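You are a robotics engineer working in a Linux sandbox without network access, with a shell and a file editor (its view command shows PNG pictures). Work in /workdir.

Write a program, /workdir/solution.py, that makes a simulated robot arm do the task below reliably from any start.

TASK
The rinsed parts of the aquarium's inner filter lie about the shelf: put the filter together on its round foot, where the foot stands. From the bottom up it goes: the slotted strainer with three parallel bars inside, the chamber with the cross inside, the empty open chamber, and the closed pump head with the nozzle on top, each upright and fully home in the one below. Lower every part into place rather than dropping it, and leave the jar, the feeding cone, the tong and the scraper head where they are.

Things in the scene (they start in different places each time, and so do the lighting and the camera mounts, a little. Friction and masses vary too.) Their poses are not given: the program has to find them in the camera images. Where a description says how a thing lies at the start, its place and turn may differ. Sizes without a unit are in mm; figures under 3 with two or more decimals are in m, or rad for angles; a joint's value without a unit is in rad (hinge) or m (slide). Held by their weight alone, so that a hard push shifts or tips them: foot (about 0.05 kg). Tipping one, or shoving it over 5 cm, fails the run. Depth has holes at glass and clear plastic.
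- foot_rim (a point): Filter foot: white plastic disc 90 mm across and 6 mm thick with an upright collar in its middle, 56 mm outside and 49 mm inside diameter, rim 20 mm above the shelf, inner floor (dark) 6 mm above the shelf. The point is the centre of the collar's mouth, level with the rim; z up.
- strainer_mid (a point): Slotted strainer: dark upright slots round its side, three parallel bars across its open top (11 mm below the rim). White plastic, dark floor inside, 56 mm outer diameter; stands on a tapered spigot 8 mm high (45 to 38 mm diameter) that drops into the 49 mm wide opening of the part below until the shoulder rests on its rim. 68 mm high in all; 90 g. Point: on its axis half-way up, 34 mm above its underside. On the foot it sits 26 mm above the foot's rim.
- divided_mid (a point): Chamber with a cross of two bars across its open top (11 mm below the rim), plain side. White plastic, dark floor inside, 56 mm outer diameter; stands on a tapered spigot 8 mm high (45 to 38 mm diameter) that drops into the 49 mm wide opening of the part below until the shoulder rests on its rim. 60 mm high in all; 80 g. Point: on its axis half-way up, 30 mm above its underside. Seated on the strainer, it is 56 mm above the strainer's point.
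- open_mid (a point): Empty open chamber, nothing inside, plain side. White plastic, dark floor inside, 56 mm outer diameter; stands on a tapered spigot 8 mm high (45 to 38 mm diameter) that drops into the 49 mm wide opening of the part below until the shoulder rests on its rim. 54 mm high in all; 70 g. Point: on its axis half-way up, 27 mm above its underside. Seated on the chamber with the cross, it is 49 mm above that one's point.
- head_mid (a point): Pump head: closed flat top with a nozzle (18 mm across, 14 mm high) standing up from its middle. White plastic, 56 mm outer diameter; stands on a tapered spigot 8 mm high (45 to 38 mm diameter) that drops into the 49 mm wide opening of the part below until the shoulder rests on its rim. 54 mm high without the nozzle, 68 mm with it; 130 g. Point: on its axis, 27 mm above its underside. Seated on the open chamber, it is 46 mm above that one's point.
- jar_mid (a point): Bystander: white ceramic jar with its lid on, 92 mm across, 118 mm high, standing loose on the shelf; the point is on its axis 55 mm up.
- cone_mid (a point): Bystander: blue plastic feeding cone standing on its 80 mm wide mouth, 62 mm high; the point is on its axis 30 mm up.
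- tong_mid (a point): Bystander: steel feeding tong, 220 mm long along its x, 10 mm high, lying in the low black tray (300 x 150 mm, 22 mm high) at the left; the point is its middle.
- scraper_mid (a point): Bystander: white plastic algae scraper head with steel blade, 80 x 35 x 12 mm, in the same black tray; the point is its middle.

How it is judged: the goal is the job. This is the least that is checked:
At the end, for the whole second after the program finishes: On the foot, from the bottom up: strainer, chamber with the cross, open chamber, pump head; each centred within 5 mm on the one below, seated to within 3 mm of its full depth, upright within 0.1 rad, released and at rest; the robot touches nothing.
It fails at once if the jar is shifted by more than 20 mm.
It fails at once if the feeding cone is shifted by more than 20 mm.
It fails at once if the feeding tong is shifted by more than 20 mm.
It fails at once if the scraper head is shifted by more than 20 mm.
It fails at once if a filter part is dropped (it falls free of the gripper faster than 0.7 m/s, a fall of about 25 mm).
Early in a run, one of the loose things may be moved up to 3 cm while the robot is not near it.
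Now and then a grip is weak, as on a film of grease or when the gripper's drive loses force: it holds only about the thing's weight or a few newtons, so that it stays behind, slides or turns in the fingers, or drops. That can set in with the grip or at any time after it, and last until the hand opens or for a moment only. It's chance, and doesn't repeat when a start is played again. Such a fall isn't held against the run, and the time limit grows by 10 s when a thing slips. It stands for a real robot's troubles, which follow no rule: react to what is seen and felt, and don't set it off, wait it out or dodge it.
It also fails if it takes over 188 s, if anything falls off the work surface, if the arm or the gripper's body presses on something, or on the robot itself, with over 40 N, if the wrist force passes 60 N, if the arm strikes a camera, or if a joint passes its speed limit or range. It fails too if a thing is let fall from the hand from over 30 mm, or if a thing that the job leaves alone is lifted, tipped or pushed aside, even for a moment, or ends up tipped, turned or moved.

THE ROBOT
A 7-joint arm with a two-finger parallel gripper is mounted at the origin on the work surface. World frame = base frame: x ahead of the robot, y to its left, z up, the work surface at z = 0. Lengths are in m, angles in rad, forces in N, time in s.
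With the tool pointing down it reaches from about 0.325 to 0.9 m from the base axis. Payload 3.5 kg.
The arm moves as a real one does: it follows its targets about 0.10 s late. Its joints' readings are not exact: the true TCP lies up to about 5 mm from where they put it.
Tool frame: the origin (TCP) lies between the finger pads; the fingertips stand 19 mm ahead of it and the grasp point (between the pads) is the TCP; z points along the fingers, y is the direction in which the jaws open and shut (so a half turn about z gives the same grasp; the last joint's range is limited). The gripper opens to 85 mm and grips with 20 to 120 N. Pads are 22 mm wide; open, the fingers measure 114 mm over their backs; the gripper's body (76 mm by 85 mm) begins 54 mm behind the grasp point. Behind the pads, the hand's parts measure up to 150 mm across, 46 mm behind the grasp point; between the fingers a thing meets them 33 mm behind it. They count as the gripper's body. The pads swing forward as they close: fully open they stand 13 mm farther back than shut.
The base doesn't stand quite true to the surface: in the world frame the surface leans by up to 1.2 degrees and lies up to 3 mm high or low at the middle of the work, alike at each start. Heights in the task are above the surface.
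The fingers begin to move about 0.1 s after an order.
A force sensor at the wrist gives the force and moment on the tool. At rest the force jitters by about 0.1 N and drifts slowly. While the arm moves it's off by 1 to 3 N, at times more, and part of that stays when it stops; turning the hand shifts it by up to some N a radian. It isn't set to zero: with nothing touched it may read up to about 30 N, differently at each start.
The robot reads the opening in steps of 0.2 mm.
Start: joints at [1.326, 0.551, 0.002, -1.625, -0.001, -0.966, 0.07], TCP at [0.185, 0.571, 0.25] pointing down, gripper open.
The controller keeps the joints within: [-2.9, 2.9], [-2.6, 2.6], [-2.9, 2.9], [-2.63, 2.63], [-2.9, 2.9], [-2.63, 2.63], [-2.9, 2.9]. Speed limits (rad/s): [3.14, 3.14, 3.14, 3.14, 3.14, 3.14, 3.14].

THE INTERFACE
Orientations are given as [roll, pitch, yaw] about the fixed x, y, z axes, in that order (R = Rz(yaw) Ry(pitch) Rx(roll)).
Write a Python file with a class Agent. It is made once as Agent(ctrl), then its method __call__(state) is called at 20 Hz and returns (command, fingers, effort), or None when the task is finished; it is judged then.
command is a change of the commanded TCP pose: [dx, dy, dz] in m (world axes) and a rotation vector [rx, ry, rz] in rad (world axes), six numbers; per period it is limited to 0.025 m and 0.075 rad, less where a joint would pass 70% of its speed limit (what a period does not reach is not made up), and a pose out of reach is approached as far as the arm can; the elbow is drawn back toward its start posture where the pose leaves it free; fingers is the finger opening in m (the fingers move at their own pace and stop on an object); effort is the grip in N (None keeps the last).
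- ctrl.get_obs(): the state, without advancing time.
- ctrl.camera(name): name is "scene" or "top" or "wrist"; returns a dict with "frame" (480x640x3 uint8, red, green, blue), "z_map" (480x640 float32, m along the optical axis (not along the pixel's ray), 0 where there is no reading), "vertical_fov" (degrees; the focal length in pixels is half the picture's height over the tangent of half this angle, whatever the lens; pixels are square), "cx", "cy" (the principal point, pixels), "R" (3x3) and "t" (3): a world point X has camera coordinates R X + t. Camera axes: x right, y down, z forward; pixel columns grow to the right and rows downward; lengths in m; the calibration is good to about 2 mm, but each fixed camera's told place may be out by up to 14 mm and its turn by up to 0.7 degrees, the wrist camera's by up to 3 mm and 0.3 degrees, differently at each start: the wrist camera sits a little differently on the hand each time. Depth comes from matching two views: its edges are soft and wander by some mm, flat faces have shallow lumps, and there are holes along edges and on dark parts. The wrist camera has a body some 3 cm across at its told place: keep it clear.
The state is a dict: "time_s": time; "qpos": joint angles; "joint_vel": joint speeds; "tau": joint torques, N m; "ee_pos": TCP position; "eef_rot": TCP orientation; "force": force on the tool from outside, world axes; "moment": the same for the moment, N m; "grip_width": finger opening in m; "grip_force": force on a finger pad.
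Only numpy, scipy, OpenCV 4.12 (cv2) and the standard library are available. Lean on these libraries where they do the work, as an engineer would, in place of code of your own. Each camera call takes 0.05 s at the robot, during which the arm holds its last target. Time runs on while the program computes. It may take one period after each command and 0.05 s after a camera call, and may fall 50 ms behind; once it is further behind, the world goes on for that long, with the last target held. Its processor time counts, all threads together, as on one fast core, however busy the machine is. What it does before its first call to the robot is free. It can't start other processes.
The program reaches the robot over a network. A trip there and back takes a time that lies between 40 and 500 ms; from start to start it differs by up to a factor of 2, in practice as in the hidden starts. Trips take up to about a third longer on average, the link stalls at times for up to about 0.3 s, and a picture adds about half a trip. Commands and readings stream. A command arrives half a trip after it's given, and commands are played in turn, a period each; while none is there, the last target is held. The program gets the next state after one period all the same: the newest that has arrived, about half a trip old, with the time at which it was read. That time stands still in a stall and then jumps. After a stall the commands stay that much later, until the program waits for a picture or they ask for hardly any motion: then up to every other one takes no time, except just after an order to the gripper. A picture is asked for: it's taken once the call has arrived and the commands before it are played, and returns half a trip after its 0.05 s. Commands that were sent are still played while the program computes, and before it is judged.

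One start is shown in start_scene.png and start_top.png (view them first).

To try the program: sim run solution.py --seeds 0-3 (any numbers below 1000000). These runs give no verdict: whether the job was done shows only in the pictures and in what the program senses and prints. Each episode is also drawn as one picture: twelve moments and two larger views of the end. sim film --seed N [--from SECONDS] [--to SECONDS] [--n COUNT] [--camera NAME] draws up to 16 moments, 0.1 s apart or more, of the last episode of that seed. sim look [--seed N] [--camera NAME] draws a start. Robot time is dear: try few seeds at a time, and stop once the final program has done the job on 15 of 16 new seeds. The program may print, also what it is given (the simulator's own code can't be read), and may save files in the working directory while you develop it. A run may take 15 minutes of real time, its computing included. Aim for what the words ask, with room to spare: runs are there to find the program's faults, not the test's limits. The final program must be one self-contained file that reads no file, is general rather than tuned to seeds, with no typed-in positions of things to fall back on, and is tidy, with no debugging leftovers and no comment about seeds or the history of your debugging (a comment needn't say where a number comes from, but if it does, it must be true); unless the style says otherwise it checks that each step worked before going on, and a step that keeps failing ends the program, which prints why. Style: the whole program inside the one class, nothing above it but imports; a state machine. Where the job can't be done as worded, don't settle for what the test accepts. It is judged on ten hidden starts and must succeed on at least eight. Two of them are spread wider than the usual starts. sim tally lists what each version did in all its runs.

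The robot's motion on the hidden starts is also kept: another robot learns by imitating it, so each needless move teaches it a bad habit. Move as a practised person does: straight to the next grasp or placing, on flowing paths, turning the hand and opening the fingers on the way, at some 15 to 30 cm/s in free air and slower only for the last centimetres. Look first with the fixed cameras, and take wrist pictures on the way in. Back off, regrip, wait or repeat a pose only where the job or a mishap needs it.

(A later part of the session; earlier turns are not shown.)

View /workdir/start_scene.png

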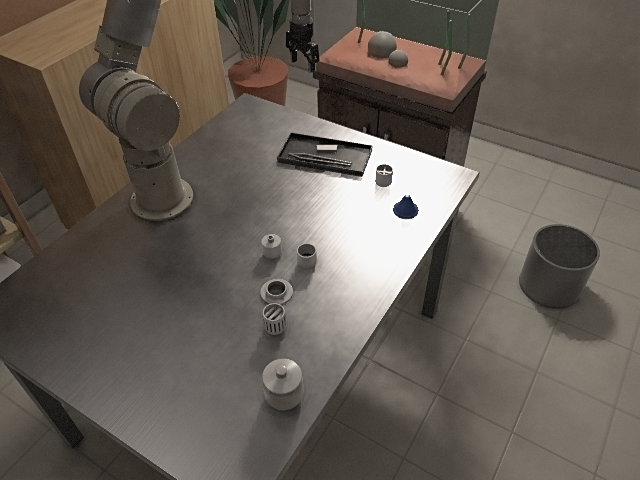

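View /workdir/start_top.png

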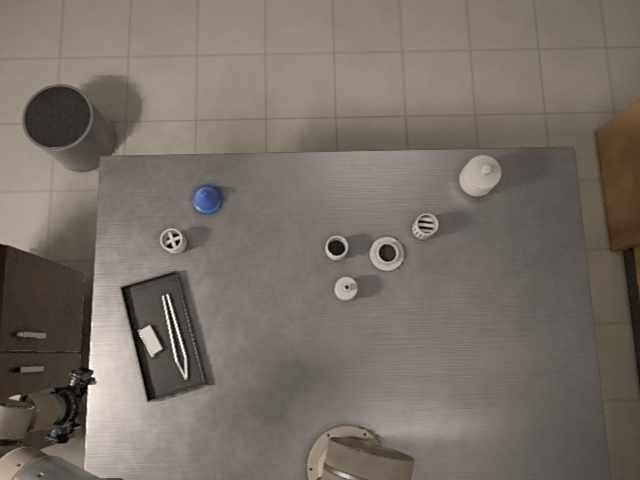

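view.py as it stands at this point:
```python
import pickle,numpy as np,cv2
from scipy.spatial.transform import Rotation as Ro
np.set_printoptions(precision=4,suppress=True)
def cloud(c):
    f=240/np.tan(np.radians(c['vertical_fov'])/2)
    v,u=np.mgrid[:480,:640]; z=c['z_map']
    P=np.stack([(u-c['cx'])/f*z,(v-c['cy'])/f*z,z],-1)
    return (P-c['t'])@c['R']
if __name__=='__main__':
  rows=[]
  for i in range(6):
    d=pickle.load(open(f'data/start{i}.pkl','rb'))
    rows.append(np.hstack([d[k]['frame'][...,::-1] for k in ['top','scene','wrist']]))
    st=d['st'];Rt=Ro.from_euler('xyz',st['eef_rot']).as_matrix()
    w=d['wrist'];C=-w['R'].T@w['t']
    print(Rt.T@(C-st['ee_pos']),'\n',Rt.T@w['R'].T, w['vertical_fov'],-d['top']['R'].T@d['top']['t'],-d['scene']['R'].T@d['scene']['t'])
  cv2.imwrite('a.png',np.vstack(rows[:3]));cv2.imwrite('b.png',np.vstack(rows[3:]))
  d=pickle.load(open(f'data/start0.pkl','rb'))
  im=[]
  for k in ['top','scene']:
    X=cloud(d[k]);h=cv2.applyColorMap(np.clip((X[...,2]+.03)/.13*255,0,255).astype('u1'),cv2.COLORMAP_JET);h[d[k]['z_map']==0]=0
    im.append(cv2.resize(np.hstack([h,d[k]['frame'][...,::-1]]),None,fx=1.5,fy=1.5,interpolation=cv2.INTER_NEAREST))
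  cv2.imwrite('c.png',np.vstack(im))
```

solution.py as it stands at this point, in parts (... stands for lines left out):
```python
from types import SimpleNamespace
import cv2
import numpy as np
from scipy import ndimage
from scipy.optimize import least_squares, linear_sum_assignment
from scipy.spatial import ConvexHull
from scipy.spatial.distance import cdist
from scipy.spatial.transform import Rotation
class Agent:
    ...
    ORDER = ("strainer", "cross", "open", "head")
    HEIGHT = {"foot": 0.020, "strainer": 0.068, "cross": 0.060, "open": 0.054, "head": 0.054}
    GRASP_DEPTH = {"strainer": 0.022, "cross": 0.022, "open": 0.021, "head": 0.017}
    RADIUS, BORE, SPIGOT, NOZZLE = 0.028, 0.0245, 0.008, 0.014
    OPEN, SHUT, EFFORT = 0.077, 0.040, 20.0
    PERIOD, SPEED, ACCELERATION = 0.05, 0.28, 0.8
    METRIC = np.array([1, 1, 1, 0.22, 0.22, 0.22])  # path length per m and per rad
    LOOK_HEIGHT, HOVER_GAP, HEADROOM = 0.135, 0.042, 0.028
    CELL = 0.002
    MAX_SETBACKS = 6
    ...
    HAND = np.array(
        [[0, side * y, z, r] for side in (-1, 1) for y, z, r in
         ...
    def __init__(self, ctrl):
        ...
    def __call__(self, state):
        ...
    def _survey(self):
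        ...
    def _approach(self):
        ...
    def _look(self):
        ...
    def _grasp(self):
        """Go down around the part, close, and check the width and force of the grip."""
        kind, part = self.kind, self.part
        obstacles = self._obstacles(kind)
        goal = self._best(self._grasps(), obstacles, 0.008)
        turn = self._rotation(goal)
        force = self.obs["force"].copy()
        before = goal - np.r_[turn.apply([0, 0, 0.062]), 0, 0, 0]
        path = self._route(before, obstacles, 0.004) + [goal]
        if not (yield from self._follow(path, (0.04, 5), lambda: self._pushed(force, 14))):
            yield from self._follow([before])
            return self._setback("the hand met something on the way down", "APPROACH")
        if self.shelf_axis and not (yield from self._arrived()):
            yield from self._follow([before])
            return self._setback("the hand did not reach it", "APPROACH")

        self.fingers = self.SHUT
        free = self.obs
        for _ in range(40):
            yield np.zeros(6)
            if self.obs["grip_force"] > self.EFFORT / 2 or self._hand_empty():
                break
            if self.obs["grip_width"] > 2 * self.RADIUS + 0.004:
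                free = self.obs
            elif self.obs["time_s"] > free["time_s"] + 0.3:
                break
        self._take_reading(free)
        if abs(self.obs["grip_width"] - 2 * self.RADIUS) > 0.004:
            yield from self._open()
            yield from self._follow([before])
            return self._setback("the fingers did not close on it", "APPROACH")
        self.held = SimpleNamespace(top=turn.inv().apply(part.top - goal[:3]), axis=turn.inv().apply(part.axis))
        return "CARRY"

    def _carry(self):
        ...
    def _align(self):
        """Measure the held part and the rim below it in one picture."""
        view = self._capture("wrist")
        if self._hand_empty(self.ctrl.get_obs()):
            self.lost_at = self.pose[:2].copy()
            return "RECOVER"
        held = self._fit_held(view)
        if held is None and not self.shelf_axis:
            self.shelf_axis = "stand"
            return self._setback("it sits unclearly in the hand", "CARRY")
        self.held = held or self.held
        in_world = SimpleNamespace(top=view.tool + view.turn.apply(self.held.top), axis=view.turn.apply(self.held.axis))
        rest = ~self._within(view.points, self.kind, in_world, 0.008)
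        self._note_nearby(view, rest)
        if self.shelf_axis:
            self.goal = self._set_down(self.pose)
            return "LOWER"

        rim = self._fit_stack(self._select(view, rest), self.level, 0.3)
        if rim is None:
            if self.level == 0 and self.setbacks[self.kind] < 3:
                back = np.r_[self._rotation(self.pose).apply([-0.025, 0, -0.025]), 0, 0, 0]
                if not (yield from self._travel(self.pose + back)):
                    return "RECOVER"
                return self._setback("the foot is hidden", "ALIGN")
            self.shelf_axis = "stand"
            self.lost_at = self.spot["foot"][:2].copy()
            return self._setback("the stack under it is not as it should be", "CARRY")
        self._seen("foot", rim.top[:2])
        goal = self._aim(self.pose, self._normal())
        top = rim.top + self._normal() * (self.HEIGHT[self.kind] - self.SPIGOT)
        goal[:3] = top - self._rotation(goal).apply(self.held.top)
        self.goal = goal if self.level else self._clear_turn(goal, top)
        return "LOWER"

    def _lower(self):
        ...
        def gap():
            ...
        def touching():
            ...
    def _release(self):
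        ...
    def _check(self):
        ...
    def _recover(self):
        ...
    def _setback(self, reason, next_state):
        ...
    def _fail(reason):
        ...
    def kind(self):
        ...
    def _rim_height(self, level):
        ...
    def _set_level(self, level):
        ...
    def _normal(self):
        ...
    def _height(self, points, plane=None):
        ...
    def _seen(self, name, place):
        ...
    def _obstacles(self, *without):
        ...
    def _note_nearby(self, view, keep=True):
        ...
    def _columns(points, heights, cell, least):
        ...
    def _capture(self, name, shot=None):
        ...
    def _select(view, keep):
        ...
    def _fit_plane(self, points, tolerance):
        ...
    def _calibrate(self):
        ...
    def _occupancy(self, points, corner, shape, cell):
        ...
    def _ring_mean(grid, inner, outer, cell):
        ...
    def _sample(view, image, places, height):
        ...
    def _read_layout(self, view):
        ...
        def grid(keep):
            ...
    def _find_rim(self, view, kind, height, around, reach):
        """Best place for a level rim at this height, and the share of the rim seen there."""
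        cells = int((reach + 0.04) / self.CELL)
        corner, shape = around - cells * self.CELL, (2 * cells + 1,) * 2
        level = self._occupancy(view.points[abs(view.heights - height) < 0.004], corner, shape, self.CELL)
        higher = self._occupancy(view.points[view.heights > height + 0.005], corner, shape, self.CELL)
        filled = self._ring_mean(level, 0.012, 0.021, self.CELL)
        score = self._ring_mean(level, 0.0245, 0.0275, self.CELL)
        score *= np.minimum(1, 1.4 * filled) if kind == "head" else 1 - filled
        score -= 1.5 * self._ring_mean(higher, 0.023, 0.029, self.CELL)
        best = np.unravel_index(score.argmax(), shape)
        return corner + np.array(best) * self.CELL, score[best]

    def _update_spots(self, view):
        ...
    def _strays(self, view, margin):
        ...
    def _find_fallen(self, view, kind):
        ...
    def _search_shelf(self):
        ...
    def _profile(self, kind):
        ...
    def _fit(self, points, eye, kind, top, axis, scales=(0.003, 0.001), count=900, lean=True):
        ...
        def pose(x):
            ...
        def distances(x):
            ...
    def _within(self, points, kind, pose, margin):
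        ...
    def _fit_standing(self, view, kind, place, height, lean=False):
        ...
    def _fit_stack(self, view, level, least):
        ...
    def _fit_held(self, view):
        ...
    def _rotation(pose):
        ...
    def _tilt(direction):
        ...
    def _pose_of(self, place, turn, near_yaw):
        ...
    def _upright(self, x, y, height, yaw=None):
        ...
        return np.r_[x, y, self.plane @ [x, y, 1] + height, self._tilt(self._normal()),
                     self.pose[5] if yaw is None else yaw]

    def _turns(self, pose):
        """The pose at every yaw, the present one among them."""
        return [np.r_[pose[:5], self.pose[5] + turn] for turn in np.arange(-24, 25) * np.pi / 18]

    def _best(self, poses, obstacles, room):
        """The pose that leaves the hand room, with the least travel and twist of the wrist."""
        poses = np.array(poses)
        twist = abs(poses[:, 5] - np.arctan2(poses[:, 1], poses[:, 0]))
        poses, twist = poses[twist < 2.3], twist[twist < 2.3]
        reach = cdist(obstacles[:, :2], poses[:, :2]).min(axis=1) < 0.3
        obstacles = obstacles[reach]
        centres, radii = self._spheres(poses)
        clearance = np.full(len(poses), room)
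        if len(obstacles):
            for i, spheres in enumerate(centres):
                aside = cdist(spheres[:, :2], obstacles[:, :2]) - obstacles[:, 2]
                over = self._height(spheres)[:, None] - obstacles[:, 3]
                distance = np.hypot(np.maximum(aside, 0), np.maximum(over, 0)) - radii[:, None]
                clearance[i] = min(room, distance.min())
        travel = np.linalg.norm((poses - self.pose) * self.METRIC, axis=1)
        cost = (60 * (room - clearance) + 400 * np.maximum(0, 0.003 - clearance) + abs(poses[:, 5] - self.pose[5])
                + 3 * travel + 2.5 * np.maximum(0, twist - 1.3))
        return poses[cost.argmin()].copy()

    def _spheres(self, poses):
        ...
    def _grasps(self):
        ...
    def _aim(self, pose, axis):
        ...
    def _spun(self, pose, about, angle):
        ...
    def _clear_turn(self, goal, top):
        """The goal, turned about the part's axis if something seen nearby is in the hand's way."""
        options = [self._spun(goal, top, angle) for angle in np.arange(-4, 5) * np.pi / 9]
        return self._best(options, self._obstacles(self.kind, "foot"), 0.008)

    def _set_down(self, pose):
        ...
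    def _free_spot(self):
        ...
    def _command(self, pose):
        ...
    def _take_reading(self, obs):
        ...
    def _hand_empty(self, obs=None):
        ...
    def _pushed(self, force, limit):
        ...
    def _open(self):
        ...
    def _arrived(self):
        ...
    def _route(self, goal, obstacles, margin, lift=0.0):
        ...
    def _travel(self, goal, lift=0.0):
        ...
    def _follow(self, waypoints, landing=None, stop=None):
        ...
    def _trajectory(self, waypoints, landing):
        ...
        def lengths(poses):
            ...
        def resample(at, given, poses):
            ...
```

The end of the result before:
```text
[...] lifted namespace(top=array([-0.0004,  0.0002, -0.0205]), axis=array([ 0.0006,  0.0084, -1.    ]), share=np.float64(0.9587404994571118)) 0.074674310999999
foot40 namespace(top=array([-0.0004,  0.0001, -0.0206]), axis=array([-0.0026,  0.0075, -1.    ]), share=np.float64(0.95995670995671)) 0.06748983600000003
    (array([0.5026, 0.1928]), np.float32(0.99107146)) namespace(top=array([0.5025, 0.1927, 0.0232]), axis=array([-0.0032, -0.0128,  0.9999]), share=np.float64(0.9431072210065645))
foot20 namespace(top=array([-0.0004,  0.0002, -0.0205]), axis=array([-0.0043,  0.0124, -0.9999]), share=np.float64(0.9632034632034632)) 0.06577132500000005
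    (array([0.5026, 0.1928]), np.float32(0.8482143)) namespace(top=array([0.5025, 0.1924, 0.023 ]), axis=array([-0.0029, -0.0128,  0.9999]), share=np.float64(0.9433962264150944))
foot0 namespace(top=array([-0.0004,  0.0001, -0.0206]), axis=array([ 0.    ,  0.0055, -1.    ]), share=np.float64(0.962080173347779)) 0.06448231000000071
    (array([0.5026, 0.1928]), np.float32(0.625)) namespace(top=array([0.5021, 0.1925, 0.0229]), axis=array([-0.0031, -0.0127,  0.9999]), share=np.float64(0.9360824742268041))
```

```bash
cd /workdir; python3 - <<'E'
s=open('solution.py').read()
s=s.replace('''    def _best(self, poses, obstacles, room):
        """The pose that leaves the hand room, with the least travel and twist of the wrist."""''','''    def _best(self, poses, obstacles, room, turn_cost=1):
        """The pose that leaves the hand room, with the least travel and twist of the wrist."""''')
s=s.replace('''        cost = (60 * (room - clearance) + 400 * np.maximum(0, 0.003 - clearance) + abs(poses[:, 5] - self.pose[5])
                + 3 * travel + 2.5 * np.maximum(0, twist - 1.3))''','''        cost = (60 * (room - clearance) + 900 * np.maximum(0, 0.004 - clearance) + 3 * travel
                + turn_cost * abs(poses[:, 5] - self.pose[5]) + 2.5 * np.maximum(0, twist - 1.3))''')
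s=s.replace("self._best(self._grasps(), obstacles, 0.008)","self._best(self._grasps(), obstacles, 0.008, turn_cost=2)")
s=s.replace('''self._obstacles(self.kind, "foot"), 0.008)''','''self._obstacles(self.kind, "foot"), 0.008, turn_cost=2)''')
s=s.replace("self.goal = goal if self.level else self._clear_turn(goal, top)","self.goal = self._clear_turn(goal, top)")
s=s.replace('''        level = self._occupancy(view.points[abs(view.heights - height) < 0.004], corner, shape, self.CELL)
        higher = self._occupancy(view.points[view.heights > height + 0.005], corner, shape, self.CELL)''','''        level = self._occupancy(view.points[abs(view.heights - height) < 0.004], corner, shape, self.CELL)
        higher = self._occupancy(view.points[view.heights > height + 0.005], corner, shape, self.CELL)''')
open('solution.py','w').write(s)
E
cat > devtail.py <<'E'


import pickle as _pk, time as _tm
_Base = Agent
class _Ctrl:
    def __init__(s, c, a): s.c=c; s.a=a
    def get_obs(s): return s.c.get_obs()
    def camera(s, n):
        r=s.c.camera(n); a=s.a
        a.pics.append((n,a.state,a.obs['time_s'],r,_pk.dumps({k:v for k,v in vars(a).items() if k not in('ctrl','states','step','pics','log')})))
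        return r
class Agent(_Base):
    def __init__(s, ctrl):
        super().__init__(_Ctrl(ctrl,s)); s.pics=[]; s.log=[]; s.last=None; s.line=[]; s.flag=None
    def _lower(s):
        r=yield from super()._lower()
        o=s.obs; e=(o['ee_pos']-s.goal[:3])*1e3
        print(f"  {o['time_s']:.1f} {s.kind} held {(s.held.top*1e3).round(1) if s.held else None} {s.held.axis[:2].round(3) if s.held else None} err {e.round(1)} home {s.home} -> {r} q7 {o['qpos'][6]:.1f}")
        return r
    def _fit_stack(s,v,l,least):
        r=super()._fit_stack(v,l,least)
        print('    stack',l,s.state,None if r is None else ((r.top[:2]*1e3).round(1),'dh',round((s._height(r.top)-s._rim_height(l))*1e3,1),round(r.share,2),(r.axis-s._normal())[:2].round(3)))
        return r
    def __call__(s, st):
        try: r=super().__call__(st)
        except Exception:
            import traceback; print(traceback.format_exc()); r=None
        if s.state!=s.last: s.line.append(f"{s.state[:3]}{st['time_s']:.1f}"); s.last=s.state
        s.log.append((st,s.pose.copy(),s.fingers,s.state))
        weak=s.held is not None and st['grip_force']<12 and s.state!='RELEASE'
        if weak and not s.flag: print('  WEAK',round(st['time_s'],2),s.state,st['grip_force'],st['grip_width'])
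        s.flag=weak
        if r is None:
            tag=f"{abs(s.log[0][0]['force'][0]):.3f}"
            print(' '.join(s.line)); print('tag',tag,s.state)
            _pk.dump((s.log,s.pics),open(f'/workdir/data/r_{tag}.pkl','wb'))
        return r
E
cat solution.py devtail.py > dev.py; time sim run dev.py --seeds 0-2
```

```text
seed 0: ran (41.09 s, 0.52 s of it while the program computed)
  peaks (forces smoothed over 0.04 s; joint_speed as a share of its limit): {'wrist_N': 15.91, 'joint_speed': 0.29}
  printed:
        stack 0 ALIGN (array([469.1, 224.7]), 'dh', np.float64(0.7), np.float64(0.95), array([0., 0.]))
      9.0 strainer held [ -0.6   0.1 -21.2] [-0.005  0.003] err [-0.3 -0.2 -0.9] home True -> RELEASE q7 -0.5
        stack 1 ALIGN (array([468.9, 224.2]), 'dh', np.float64(0.0), np.float64(0.83), array([ 0., -0.]))
      17.0 cross held [  0.    0.  -21.4] [-0.    -0.001] err [-0.4  0.1 -0.1] home True -> RELEASE q7 -0.5
      WEAK 22.03 CARRY 11.735013869038085 0.054435000000000004
    open: it slipped out of the hand
        stack 2 ALIGN (array([468.2, 224.6]), 'dh', np.float64(0.2), np.float64(0.91), array([-0., -0.]))
      29.9 open held [  0.1   0.  -20.7] [0.    0.002] err [-0.4  0.4 -0.2] home True -> RELEASE q7 -0.3
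        stack 3 ALIGN (array([468.3, 223.9]), 'dh', np.float64(0.4), np.float64(0.93), array([ 0., -0.]))
      38.1 head held [ -0.   -0.  -16.6] [-0.003  0.002] err [ 0.2  0.  -0.1] home True -> RELEASE q7 -0.8
        stack 4 CHECK (array([468.3, 223.5]), 'dh', np.float64(0.4), np.float64(0.96), array([0.001, 0.001]))
    The filter is assembled.
    APP0.0 GRA3.7 CAR5.4 LOW6.7 REL9.0 APP9.4 GRA11.5 CAR13.2 LOW15.3 REL17.0 APP17.4 GRA19.9 CAR21.8 APP22.7 GRA23.5 CAR25.5 LOW27.8 REL29.9 APP30.4 GRA32.6 CAR34.5 LOW36.3 REL38.1 CHE38.5 DON39.2
    tag 5.520 DONE
seed 1: ran (39.07 s, 0.52 s of it while the program computed)
  peaks (forces smoothed over 0.04 s; joint_speed as a share of its limit): {'wrist_N': 16.39, 'joint_speed': 0.29}
  printed:
        stack 0 ALIGN (array([502.3, 190.4]), 'dh', np.float64(0.6), np.float64(0.93), array([-0., -0.]))
      9.9 strainer held [ -0.6  -0.  -21. ] [-0.004 -0.002] err [-0.5  0.1 -1. ] home True -> RELEASE q7 -0.6
        stack 1 ALIGN (array([501.8, 190.2]), 'dh', np.float64(-0.1), np.float64(0.84), array([-0., -0.]))
      17.6 cross held [ -0.3   0.  -21.1] [0.004 0.002] err [-0.4 -0.2 -0.3] home True -> RELEASE q7 -0.6
      WEAK 22.02 CARRY 11.009481875225902 0.056727
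        stack 2 ALIGN (array([502.1, 189.1]), 'dh', np.float64(-0.1), np.float64(0.89), array([0., 0.]))
      25.3 open held [ -0.2   0.1 -20.5] [0.001 0.004] err [-0.2 -0.6 -2.9] home False -> RELEASE q7 -1.2
        stack 3 CHECK (array([502.2, 188.3]), 'dh', np.float64(-0.1), np.float64(0.95), array([0.005, 0.004]))
      WEAK 29.71 CARRY 10.09746063791681 0.055772
      WEAK 30.02 CARRY 8.710142355412245 0.055963
    head: it slipped out of the hand
        stack 3 ALIGN (array([501.7, 188.2]), 'dh', np.float64(-0.0), np.float64(0.93), array([-0., -0.]))
      36.3 head held [  0.1  -0.1 -16.4] [-0.003 -0.002] err [-0.   0.  -0.4] home True -> RELEASE q7 -0.9
        stack 4 CHECK (array([501. , 187.8]), 'dh', np.float64(-0.2), np.float64(0.97), array([ 0.002, -0.001]))
    The filter is assembled.
    APP0.0 GRA4.0 CAR5.7 LOW7.7 REL9.9 APP10.2 GRA12.2 CAR13.9 LOW15.9 REL17.6 APP17.9 GRA20.0 CAR21.7 LOW23.2 REL25.3 CHE25.6 APP26.3 GRA27.9 CAR29.7 APP30.5 GRA31.2 CAR32.9 LOW34.5 REL36.3 CHE36.7 DON37.4
    tag 1.662 DONE
seed 2: ran (44.78 s, 0.45 s of it while the program computed)
  peaks (forces smoothed over 0.04 s; joint_speed as a share of its limit): {'wrist_N': 17.14, 'joint_speed': 0.21}
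  printed:
        stack 0 ALIGN (array([ 381.9, -293.3]), 'dh', np.float64(0.6), np.float64(0.93), array([0., 0.]))
      9.8 strainer held [ -0.7  -0.1 -20.9] [-0.001  0.001] err [-0.3 -0.9 -1.3] home True -> RELEASE q7 -1.5
        stack 1 ALIGN (array([ 381.3, -294.9]), 'dh', np.float64(-0.2), np.float64(0.82), array([0., 0.]))
      19.9 cross held [  0.5   0.1 -21. ] [-0.     0.004] err [ 0.   0.  -0.4] home True -> RELEASE q7 -1.3
      WEAK 24.41 CARRY 11.322558802203275 0.054435000000000004
    open: it slipped out of the hand
        stack 2 ALIGN (array([ 381.4, -295.8]), 'dh', np.float64(-0.2), np.float64(0.9), array([0., 0.]))
      31.3 open held [ -0.2  -0.  -20.4] [0.005 0.001] err [-0.3 -0.  -0.3] home True -> RELEASE q7 -1.2
        stack 3 ALIGN (array([ 380.9, -296.4]), 'dh', np.float64(-0.2), np.float64(0.92), array([0., 0.]))
      41.9 head held [ -0.3  -0.1 -16.3] [-0.004 -0.001] err [-0.1 -0.6 -0.5] home True -> RELEASE q7 -1.2
        stack 4 CHECK (array([ 380.8, -297.6]), 'dh', np.float64(-0.4), np.float64(0.95), array([-0.001,  0.   ]))
    The filter is assembled.
    APP0.0 GRA3.6 CAR5.3 LOW7.6 REL9.8 APP10.1 GRA13.1 CAR15.0 LOW17.9 REL19.9 APP20.4 GRA22.3 CAR24.1 APP25.1 GRA25.8 CAR27.7 LOW29.3 REL31.3 APP31.9 GRA35.1 CAR37.0 LOW40.0 REL41.9 CHE42.3 DON43.0
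    tag 0.411 DONE
seed 0 drawn, picture: /workdir/pics/film_10_0.png
seed 1 drawn, picture: /workdir/pics/film_10_1.png
seed 2 drawn, picture: /workdir/pics/film_10_2.png
3 run

real	2m7.399s
user	0m0.061s
sys	0m0.008s
```

View /workdir/pics/film_10_1.png

```bash
cd /workdir; cat > lg.py <<'E'
from view import *
import sys
log,pics=pickle.load(open(f'data/r_{sys.argv[1]}.pkl','rb'))
for st,p,w,s in log:
    if float(sys.argv[2])<=st['time_s']<=float(sys.argv[3]):print(f"{st['time_s']:.2f} {s[:3]}",(p[:3]*1e3).round(1),(st['ee_pos']*1e3).round(1),st['force'].round(1),w,round(st['grip_width']*1e3,1),round(st['grip_force'],1))
E
python3 lg.py 5.520 21.5 22.9; echo; python3 lg.py 1.662 21.5 25.6; echo; python3 lg.py 1.662 29.4 30.7
```

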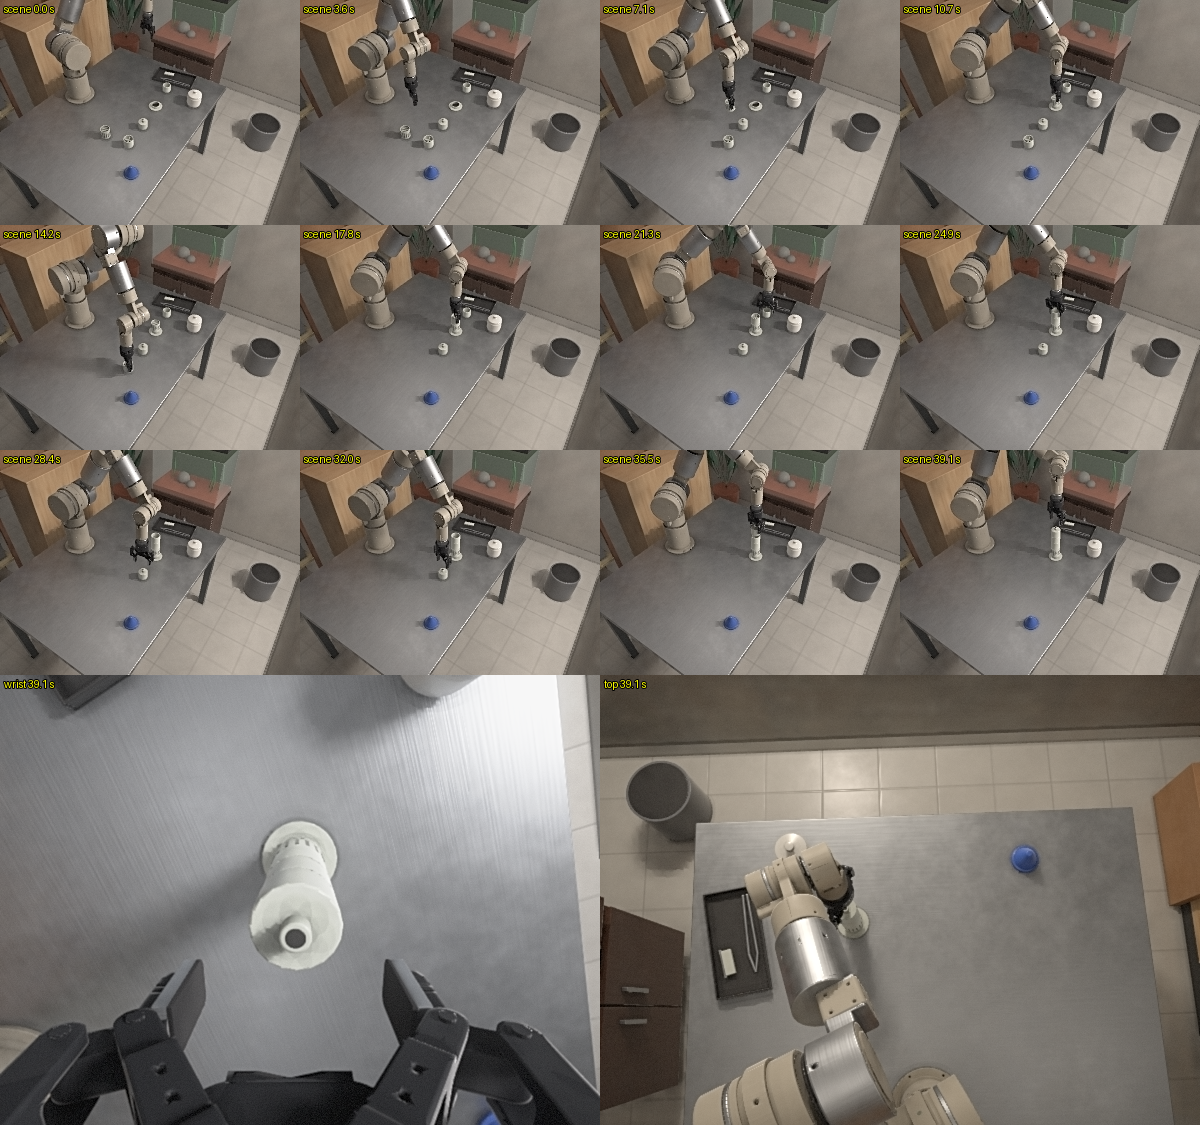

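```text
21.50 GRA [ 469.2 -247.6   32.1] [ 468.9 -247.3   32.6] [  6.4  10.5 -18.7] 0.04 77.0 0.0
21.55 GRA [ 469.2 -247.6   32.1] [ 468.9 -247.3   31.8] [  6.2  10.7 -18.3] 0.04 77.0 0.0
21.59 GRA [ 469.2 -247.6   32.1] [ 469.  -247.4   31.8] [  6.4  10.5 -18.4] 0.04 77.0 0.0
21.66 GRA [ 469.2 -247.6   32.1] [ 469.3 -247.5   31.9] [  6.6  10.5 -18. ] 0.04 69.0 0.0
21.70 GRA [ 469.2 -247.6   32.1] [ 469.3 -247.4   31.8] [  6.5  10.4 -18.2] 0.04 63.0 0.0
21.75 GRA [ 469.2 -247.6   32.1] [ 469.2 -247.4   31.8] [  5.9  10.9 -17.3] 0.04 55.8 0.6
21.80 CAR [ 469.3 -247.4   33.3] [ 469.6 -247.6   32.2] [  6.6  10.6 -18.1] 0.04 54.8 21.7
21.85 CAR [ 469.3 -247.4   36.2] [ 469.5 -247.5   32. ] [  5.7  10.9 -14.5] 0.04 54.8 22.0
21.91 CAR [ 469.3 -247.4   41.1] [ 469.5 -247.5   31.9] [  6.7  10.8 -14.7] 0.04 54.8 22.0
21.96 CAR [ 469.3 -247.4   47.9] [ 469.5 -247.5   31.9] [  7.3  11.  -18.3] 0.04 54.2 24.4
22.00 CAR [ 469.3 -247.2   56.6] [ 469.4 -247.5   31.9] [  6.3  10.3 -15.5] 0.04 54.2 28.1
22.03 CAR [ 469.3 -246.    66. ] [ 469.4 -247.4   31.8] [  6.6  10.1 -16.8] 0.04 54.4 11.7
22.10 CAR [ 469.3 -243.    74.7] [ 469.3 -247.3   31.5] [  6.6  10.2 -17.5] 0.04 54.4 4.5
22.15 CAR [ 469.3 -237.8   81.8] [ 469.1 -247.1   31.6] [  6.8  10.3 -18.9] 0.04 54.4 4.2
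22.20 CAR [ 469.3 -230.3   87.6] [ 468.1 -246.7   32.4] [  6.6  10.6 -19.6] 0.04 54.4 4.1
22.26 CAR [ 469.3 -220.4   92.6] [ 467.  -246.6   36.1] [  6.1  10.2 -19.1] 0.04 54.4 3.6
22.30 CAR [ 469.2 -208.6   97.5] [ 466.7 -246.6   40.7] [  6.8  10.8 -19.4] 0.04 54.4 3.1
22.35 CAR [ 469.2 -195.9  102.6] [ 466.5 -246.5   48.2] [  6.   11.1 -19.6] 0.04 54.4 2.4
22.39 CAR [ 469.2 -183.1  107.7] [ 466.9 -246.4   55.9] [  5.8  11.1 -19.2] 0.04 54.4 2.4
22.43 CAR [ 469.2 -170.3  112.9] [ 467.6 -246.    64.3] [  6.3  10.4 -18.1] 0.04 54.4 3.5
22.49 CAR [ 469.2 -160.   117. ] [ 468.8 -243.6   75.4] [  5.7   9.4 -17.5] 0.077 47.9 0.0
22.54 CAR [ 469.2 -152.3  120.1] [ 469.7 -239.1   83.4] [  6.6   9.4 -17.6] 0.077 40.9 0.0
22.59 CAR [ 469.2 -147.2  122.1] [ 469.8 -231.2   89.4] [  5.7   9.3 -16.8] 0.077 40.1 0.0
22.65 CAR [ 469.2 -144.6  123.1] [ 469.3 -218.6   94.8] [  5.5   9.8 -17.7] 0.077 39.9 0.0
22.70 APP [ 469.2 -146.   123.3] [ 469.  -206.2   99.4] [  6.2  10.4 -17.4] 0.077 39.9 0.0
22.75 APP [ 469.1 -148.7  123.6] [ 468.9 -193.2  104.4] [  5.9  10.6 -17.4] 0.077 39.9 0.0
22.80 APP [ 469.  -153.2  124.1] [ 469.  -180.1  109.5] [  6.   10.6 -18.6] 0.077 39.9 0.0
22.85 APP [ 468.9 -159.5  124.7] [ 469.3 -167.7  114.5] [  7.2  11.8 -18.3] 0.077 40.5 0.0

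21.52 GRA [482.5 368.8  37.3] [481.9 368.6  37.2] [ 2.  -9.1 -4.9] 0.04 77.0 0.0
21.57 GRA [482.5 368.8  37.3] [482.2 368.7  37.4] [ 2.1 -9.4 -4.8] 0.04 73.5 0.0
21.62 GRA [482.5 368.8  37.3] [482.5 368.9  37.8] [ 2.1 -9.3 -4.5] 0.04 66.7 0.0
21.66 GRA [482.5 368.8  37.3] [482.6 369.   37.9] [ 2.2 -9.1 -4.5] 0.04 60.7 0.0
21.72 CAR [482.6 369.   39.4] [482.9 369.3  38.2] [ 3.7 -8.  -4.7] 0.04 56.5 21.4
21.77 CAR [482.6 369.   42.3] [482.9 369.2  38.1] [ 1.2 -9.1  2.5] 0.04 56.5 22.0
21.82 CAR [482.6 369.   47.1] [482.9 369.2  38.1] [ 1.7 -9.   0.6] 0.04 56.5 21.9
21.87 CAR [482.6 369.   54. ] [482.9 369.2  38.1] [ 1.1 -9.2  3.6] 0.04 56.5 22.1
21.92 CAR [482.6 368.8  62.7] [482.9 369.2  37.7] [ 2.4 -9.1 -2.3] 0.04 56.5 22.0
21.97 CAR [482.7 367.9  73.3] [482.6 369.   37.4] [ 2.9 -8.8 -5.6] 0.04 56.5 18.2
22.02 CAR [483.  365.3  85. ] [481.6 368.3  37.6] [ 2.  -9.4 -6. ] 0.04 56.7 11.0
22.07 CAR [483.5 360.5  96.6] [480.7 367.8  39. ] [ 2.7 -9.3 -6.6] 0.04 56.7 10.5
22.12 CAR [484.2 353.8 107.7] [480.3 367.4  42.8] [ 2.3 -9.  -7.1] 0.04 56.7 10.4
22.17 CAR [485.  346.  118.4] [480.5 367.5  49.4] [ 2.5 -8.8 -6.6] 0.04 56.7 10.4
22.20 CAR [485.9 338.  129.1] [480.8 367.6  55. ] [ 2.4 -9.1 -6.2] 0.04 56.7 10.4
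22.27 CAR [486.7 330.  139.8] [481.2 367.6  68.9] [ 3.5 -8.6 -6. ] 0.04 56.7 10.3
22.31 CAR [487.6 322.  150.5] [481.4 366.9  78.8] [ 2.9 -8.5 -5.9] 0.04 56.7 10.3
22.37 CAR [488.4 314.  161.1] [482.3 363.5  93. ] [ 0.9 -8.3 -5.5] 0.04 56.7 10.3
22.41 CAR [489.3 306.  171.8] [483.5 359.1 103.2] [ 2.4 -8.5 -5.4] 0.04 56.7 10.3
22.47 CAR [490.2 298.  181.8] [484.8 350.2 116.5] [ 2.5 -9.5 -4.5] 0.04 56.7 10.3
22.52 CAR [491.  289.5 190.1] [485.7 341.7 127.4] [  2.  -10.1  -5.1] 0.04 56.7 10.3
22.57 CAR [492.  280.3 196.2] [486.5 333.3 138.1] [ 2.9 -9.1 -5.5] 0.04 56.7 10.3
22.62 CAR [493.2 269.8 200. ] [487.3 325.1 148.8] [ 2.8 -9.9 -4.8] 0.04 56.7 10.3
22.67 CAR [494.4 258.1 202.1] [488.1 317.1 159.5] [  2.2 -10.5  -4.8] 0.04 56.7 10.3
22.71 CAR [495.7 245.7 203.5] [488.9 310.4 168.4] [  1.6 -10.5  -5. ] 0.04 56.7 10.3
22.77 CAR [497.  233.4 204.8] [490.1 301.1 180.5] [ 1.6 -9.3 -4.1] 0.04 56.7 10.3
22.82 CAR [498.3 222.1 206. ] [491.3 293.  189.7] [ 2.3 -9.  -4.1] 0.04 56.7 10.3
22.87 CAR [499.3 212.3 207.1] [492.6 284.3 196.7] [ 2.6 -9.  -4. ] 0.04 56.7 10.3
22.92 CAR [500.1 204.4 207.9] [493.6 274.  200.9] [ 2.9 -8.8 -4.1] 0.04 56.7 10.3
22.96 CAR [500.8 198.2 208.6] [494.2 264.2 202.6] [ 2.7 -8.6 -3.8] 0.04 56.7 10.3
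23.02 CAR [501.3 193.7 209. ] [495.  249.1 203.3] [ 2.6 -9.1 -5.4] 0.04 56.7 10.3
23.07 CAR [501.6 191.1 209.3] [495.6 235.8 203.6] [  2.2 -10.   -6.1] 0.04 56.7 10.3
23.12 CAR [501.7 189.9 209.4] [496.6 223.5 204.2] [  1.3 -10.   -7. ] 0.04 56.7 10.3
23.16 CAR [501.7 189.7 209.4] [497.7 214.6 205. ] [  2.4 -11.   -5.8] 0.04 56.7 10.3
23.22 LOW [501.7 189.7 208.1] [499.2 204.7 206.1] [  3.  -10.7  -5.1] 0.04 56.7 10.3
23.57 LOW [501.8 189.6 205.3] [501.  190.  208.1] [ 1.8 -9.6 -5.5] 0.04 56.7 10.3
23.62 LOW [501.8 189.4 200.8] [501.1 189.8 208.2] [ 2.1 -9.8 -5.3] 0.04 56.7 10.3
23.65 LOW [501.9 189.2 195.4] [501.1 189.8 208.2] [ 1.8 -9.7 -5.3] 0.04 56.7 10.3
23.72 LOW [501.9 189.1 190.2] [501.  189.8 208.2] [ 1.8 -9.7 -5.4] 0.04 56.7 10.3
23.77 LOW [501.9 189.  185.6] [501.3 189.7 208.1] [ 2.2 -9.7 -5.3] 0.04 56.7 10.3
23.82 LOW [502.  189.  181.7] [501.6 189.7 207.7] [  2.  -10.1  -4.8] 0.04 56.7 10.3
23.87 LOW [502.  189.  178.3] [502.1 189.7 206. ] [ 1.9 -9.5 -4.4] 0.04 56.7 10.3
23.92 LOW [502.  189.  175.3] [502.3 189.6 202.2] [  2.  -10.1  -4.4] 0.04 56.7 10.3
23.97 LOW [502.  189.  172.7] [501.9 189.2 196.7] [ 2.5 -9.  -4.5] 0.04 56.7 10.3
24.02 LOW [502.  189.  170.5] [501.2 188.9 190.7] [ 2.  -9.1 -5.9] 0.04 56.7 10.3
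24.05 LOW [502.  189.  168.6] [500.9 188.7 186.9] [ 1.9 -9.3 -5.6] 0.04 56.7 10.3
24.12 LOW [502.  189.  166.9] [500.6 188.5 180.6] [ 1.8 -9.7 -5.7] 0.04 56.7 10.3
24.16 LOW [502.  189.  165.5] [500.7 188.5 177.6] [ 1.6 -9.7 -5.4] 0.04 56.7 10.3
24.22 LOW [502.  189.1 164.2] [501.  188.7 174.2] [ 1.7 -9.5 -5.3] 0.04 56.7 10.3
24.27 LOW [502.  189.1 163.1] [501.2 188.7 171.8] [ 2.4 -9.9 -5.1] 0.04 56.7 10.3
24.32 LOW [502.  189.1 162.2] [501.3 188.8 169.7] [  2.3 -10.3  -5.3] 0.04 56.7 10.3
24.37 LOW [502.  189.1 161.4] [501.4 188.8 167.9] [ 2.1 -9.8 -5.6] 0.04 56.7 10.3
24.41 LOW [502.  189.1 160.9] [501.5 188.9 166.6] [ 2.  -9.6 -5.6] 0.04 56.7 10.3
24.47 LOW [502.  189.1 160.5] [501.5 188.8 164.9] [ 2.2 -9.8 -5.3] 0.04 56.7 10.3
24.52 LOW [502.  189.1 160.2] [501.6 188.7 163.7] [ 2.4 -9.6 -5.7] 0.04 56.7 10.3
24.56 LOW [502.  189.1 160.2] [501.6 188.7 162.7] [ 1.8 -9.7 -5.4] 0.04 56.7 10.3
24.62 LOW [502.  189.1 160.2] [501.6 188.7 161.6] [ 2.  -9.6 -5.6] 0.04 56.7 10.3
24.65 LOW [502.  189.1 159.9] [501.6 188.7 161. ] [ 2.  -9.4 -5.6] 0.04 56.7 10.3
24.71 LOW [502.  189.1 159.6] [501.6 188.7 160.2] [ 2.  -9.5 -5.5] 0.04 56.7 10.3
24.76 LOW [502.  189.1 159.3] [501.6 188.7 159.9] [ 1.9 -9.6 -3.7] 0.04 56.7 10.5
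24.81 LOW [502.  189.1 159. ] [501.6 188.8 159.6] [ 1.8 -9.7 -3.5] 0.04 56.7 10.5
24.87 LOW [502.  189.1 158.7] [501.6 188.8 159.4] [ 1.7 -9.8 -3.5] 0.04 56.7 10.5
24.92 LOW [502.  189.1 158.4] [501.7 188.8 159.3] [ 1.7 -9.8 -3.5] 0.04 56.7 10.4
24.97 LOW [502.  189.1 158.1] [501.7 188.8 159.2] [ 1.8 -9.8 -3.6] 0.04 56.7 10.4
25.01 LOW [502.  189.1 157.8] [501.7 188.8 158.9] [ 1.9 -9.8 -3.6] 0.04 56.7 10.3
25.07 LOW [502.  189.1 157.5] [501.7 188.7 158.5] [ 2.  -9.8 -3.5] 0.04 56.7 10.3
25.11 LOW [502.  189.1 157.2] [501.8 188.7 158.2] [ 2.1 -9.7 -3.5] 0.04 56.7 10.2
25.16 LOW [502.  189.1 156.9] [501.8 188.6 157.9] [ 2.2 -9.6 -3.6] 0.04 56.7 10.0
25.22 LOW [502.  189.1 157.2] [501.7 188.5 157.5] [ 1.4 -9.4  4.6] 0.04 56.5 21.2
25.26 REL [502.  189.1 157.2] [501.8 188.5 157.5] [ 1.1 -9.4  2. ] 0.077 56.5 20.9
25.31 REL [502.  189.1 157.2] [501.9 188.5 157.5] [ 0.5 -9.4  5.4] 0.077 56.5 21.1
25.36 REL [502.  189.1 157.2] [501.9 188.5 157.5] [-0.2 -9.   7.2] 0.077 56.5 21.2
25.41 REL [502.  189.1 157.2] [502.  188.5 157.4] [-0.8 -9.1 10.3] 0.077 56.5 21.4
25.46 REL [502.  189.1 157.2] [502.  188.4 157.4] [-1.2 -8.9 11.9] 0.077 56.5 21.5
25.51 REL [502.  189.1 157.2] [502.  188.4 157.4] [-1.  -8.6 11.5] 0.077 56.5 21.5
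25.56 CHE [502.  189.1 158.6] [502.2 188.5 157.1] [ 4.  -9.2 -4.5] 0.077 59.0 0.0

29.42 GRA [542.6 -11.7  38.2] [542.1 -11.8  39.7] [ 2.  -9.7 -5. ] 0.04 77.0 0.0
29.48 GRA [542.6 -11.7  38.2] [542.2 -11.8  38. ] [ 1.7 -9.9 -5. ] 0.04 77.0 0.0
29.52 GRA [542.6 -11.7  38.2] [542.2 -11.8  37.5] [ 1.8 -9.9 -4.8] 0.04 77.0 0.0
29.57 GRA [542.6 -11.7  38.2] [542.4 -11.9  37.6] [ 2.  -9.9 -4.7] 0.04 75.6 0.0
29.62 GRA [542.6 -11.7  38.2] [542.6 -12.   37.6] [  2.1 -10.   -4.4] 0.04 67.8 0.0
29.68 GRA [542.6 -11.7  38.2] [542.4 -12.   37.4] [ 1.9 -9.9 -4.7] 0.04 60.7 0.0
29.71 CAR [542.4 -12.   38.9] [542.2 -12.   37.4] [-0.8 -9.5  6.8] 0.04 55.8 10.1
29.77 CAR [542.4 -12.   41.8] [542.6 -12.   37.6] [ 2.1 -9.4  2.4] 0.04 55.6 22.3
29.81 CAR [542.4 -12.   46.7] [542.7 -12.   37.6] [ 1.8 -9.8 -2.5] 0.04 55.6 21.8
29.86 CAR [542.4 -12.   53.5] [542.6 -12.1  37.6] [ 2.1 -9.6 -0.2] 0.04 55.6 22.0
29.93 CAR [542.4 -11.9  62.3] [542.6 -12.1  37.6] [ 2.3 -9.8 -2.3] 0.04 55.6 21.9
29.97 CAR [542.2 -11.   73. ] [542.6 -12.1  37.4] [ 2.8 -9.7 -2.4] 0.04 55.6 22.0
30.02 CAR [541.7  -8.5  85.1] [541.8 -12.1  37.6] [  1.9 -10.1  -6.1] 0.04 56.0 8.7
30.07 CAR [540.7  -3.7  97.6] [541.1 -12.   39.4] [  2.2 -10.   -6. ] 0.04 56.0 8.0
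30.12 CAR [539.4   2.9 109.6] [540.7 -11.8  43.2] [ 2.2 -9.6 -6.2] 0.04 56.0 6.2
30.18 CAR [537.9  10.4 121.1] [540.3 -11.8  49. ] [ 1.4 -9.6 -6.2] 0.04 55.4 4.8
30.23 CAR [536.3  18.  132.5] [540.  -11.9  57.2] [  1.6 -10.   -5.9] 0.04 55.2 3.8
30.27 CAR [534.8  25.6 144. ] [540.2 -11.8  65.7] [  2.  -10.5  -5.7] 0.04 55.0 5.8
30.32 CAR [533.6  31.6 153.1] [540.4 -10.4  79.3] [  3.  -10.8  -5.1] 0.077 47.2 0.0
30.38 CAR [532.7  36.2 160. ] [540.   -7.1  92. ] [  2.5 -10.9  -4.7] 0.077 40.7 0.0
30.43 CAR [532.   39.2 164.6] [539.3  -1.4 104.7] [  3.1 -10.7  -4.8] 0.077 40.1 0.0
30.48 CAR [531.7  40.8 166.8] [538.1   6.  117. ] [  3.  -10.6  -3.9] 0.077 39.9 0.0
30.52 APP [531.9  39.8 166.3] [536.8  12.6 126.7] [  1.4 -10.8  -4.8] 0.077 39.9 0.0
30.57 APP [532.2  37.9 165.2] [535.   21.8 140.1] [  2.8 -10.1  -4.3] 0.077 39.9 0.0
30.62 APP [532.7  34.8 163.4] [534.1  29.  150.6] [ 2.1 -9.7 -2.8] 0.077 42.4 0.0
30.67 APP [533.4  30.5 160.8] [533.5  33.8 157.8] [ 1.4 -8.5 -3.2] 0.077 48.3 0.0
```

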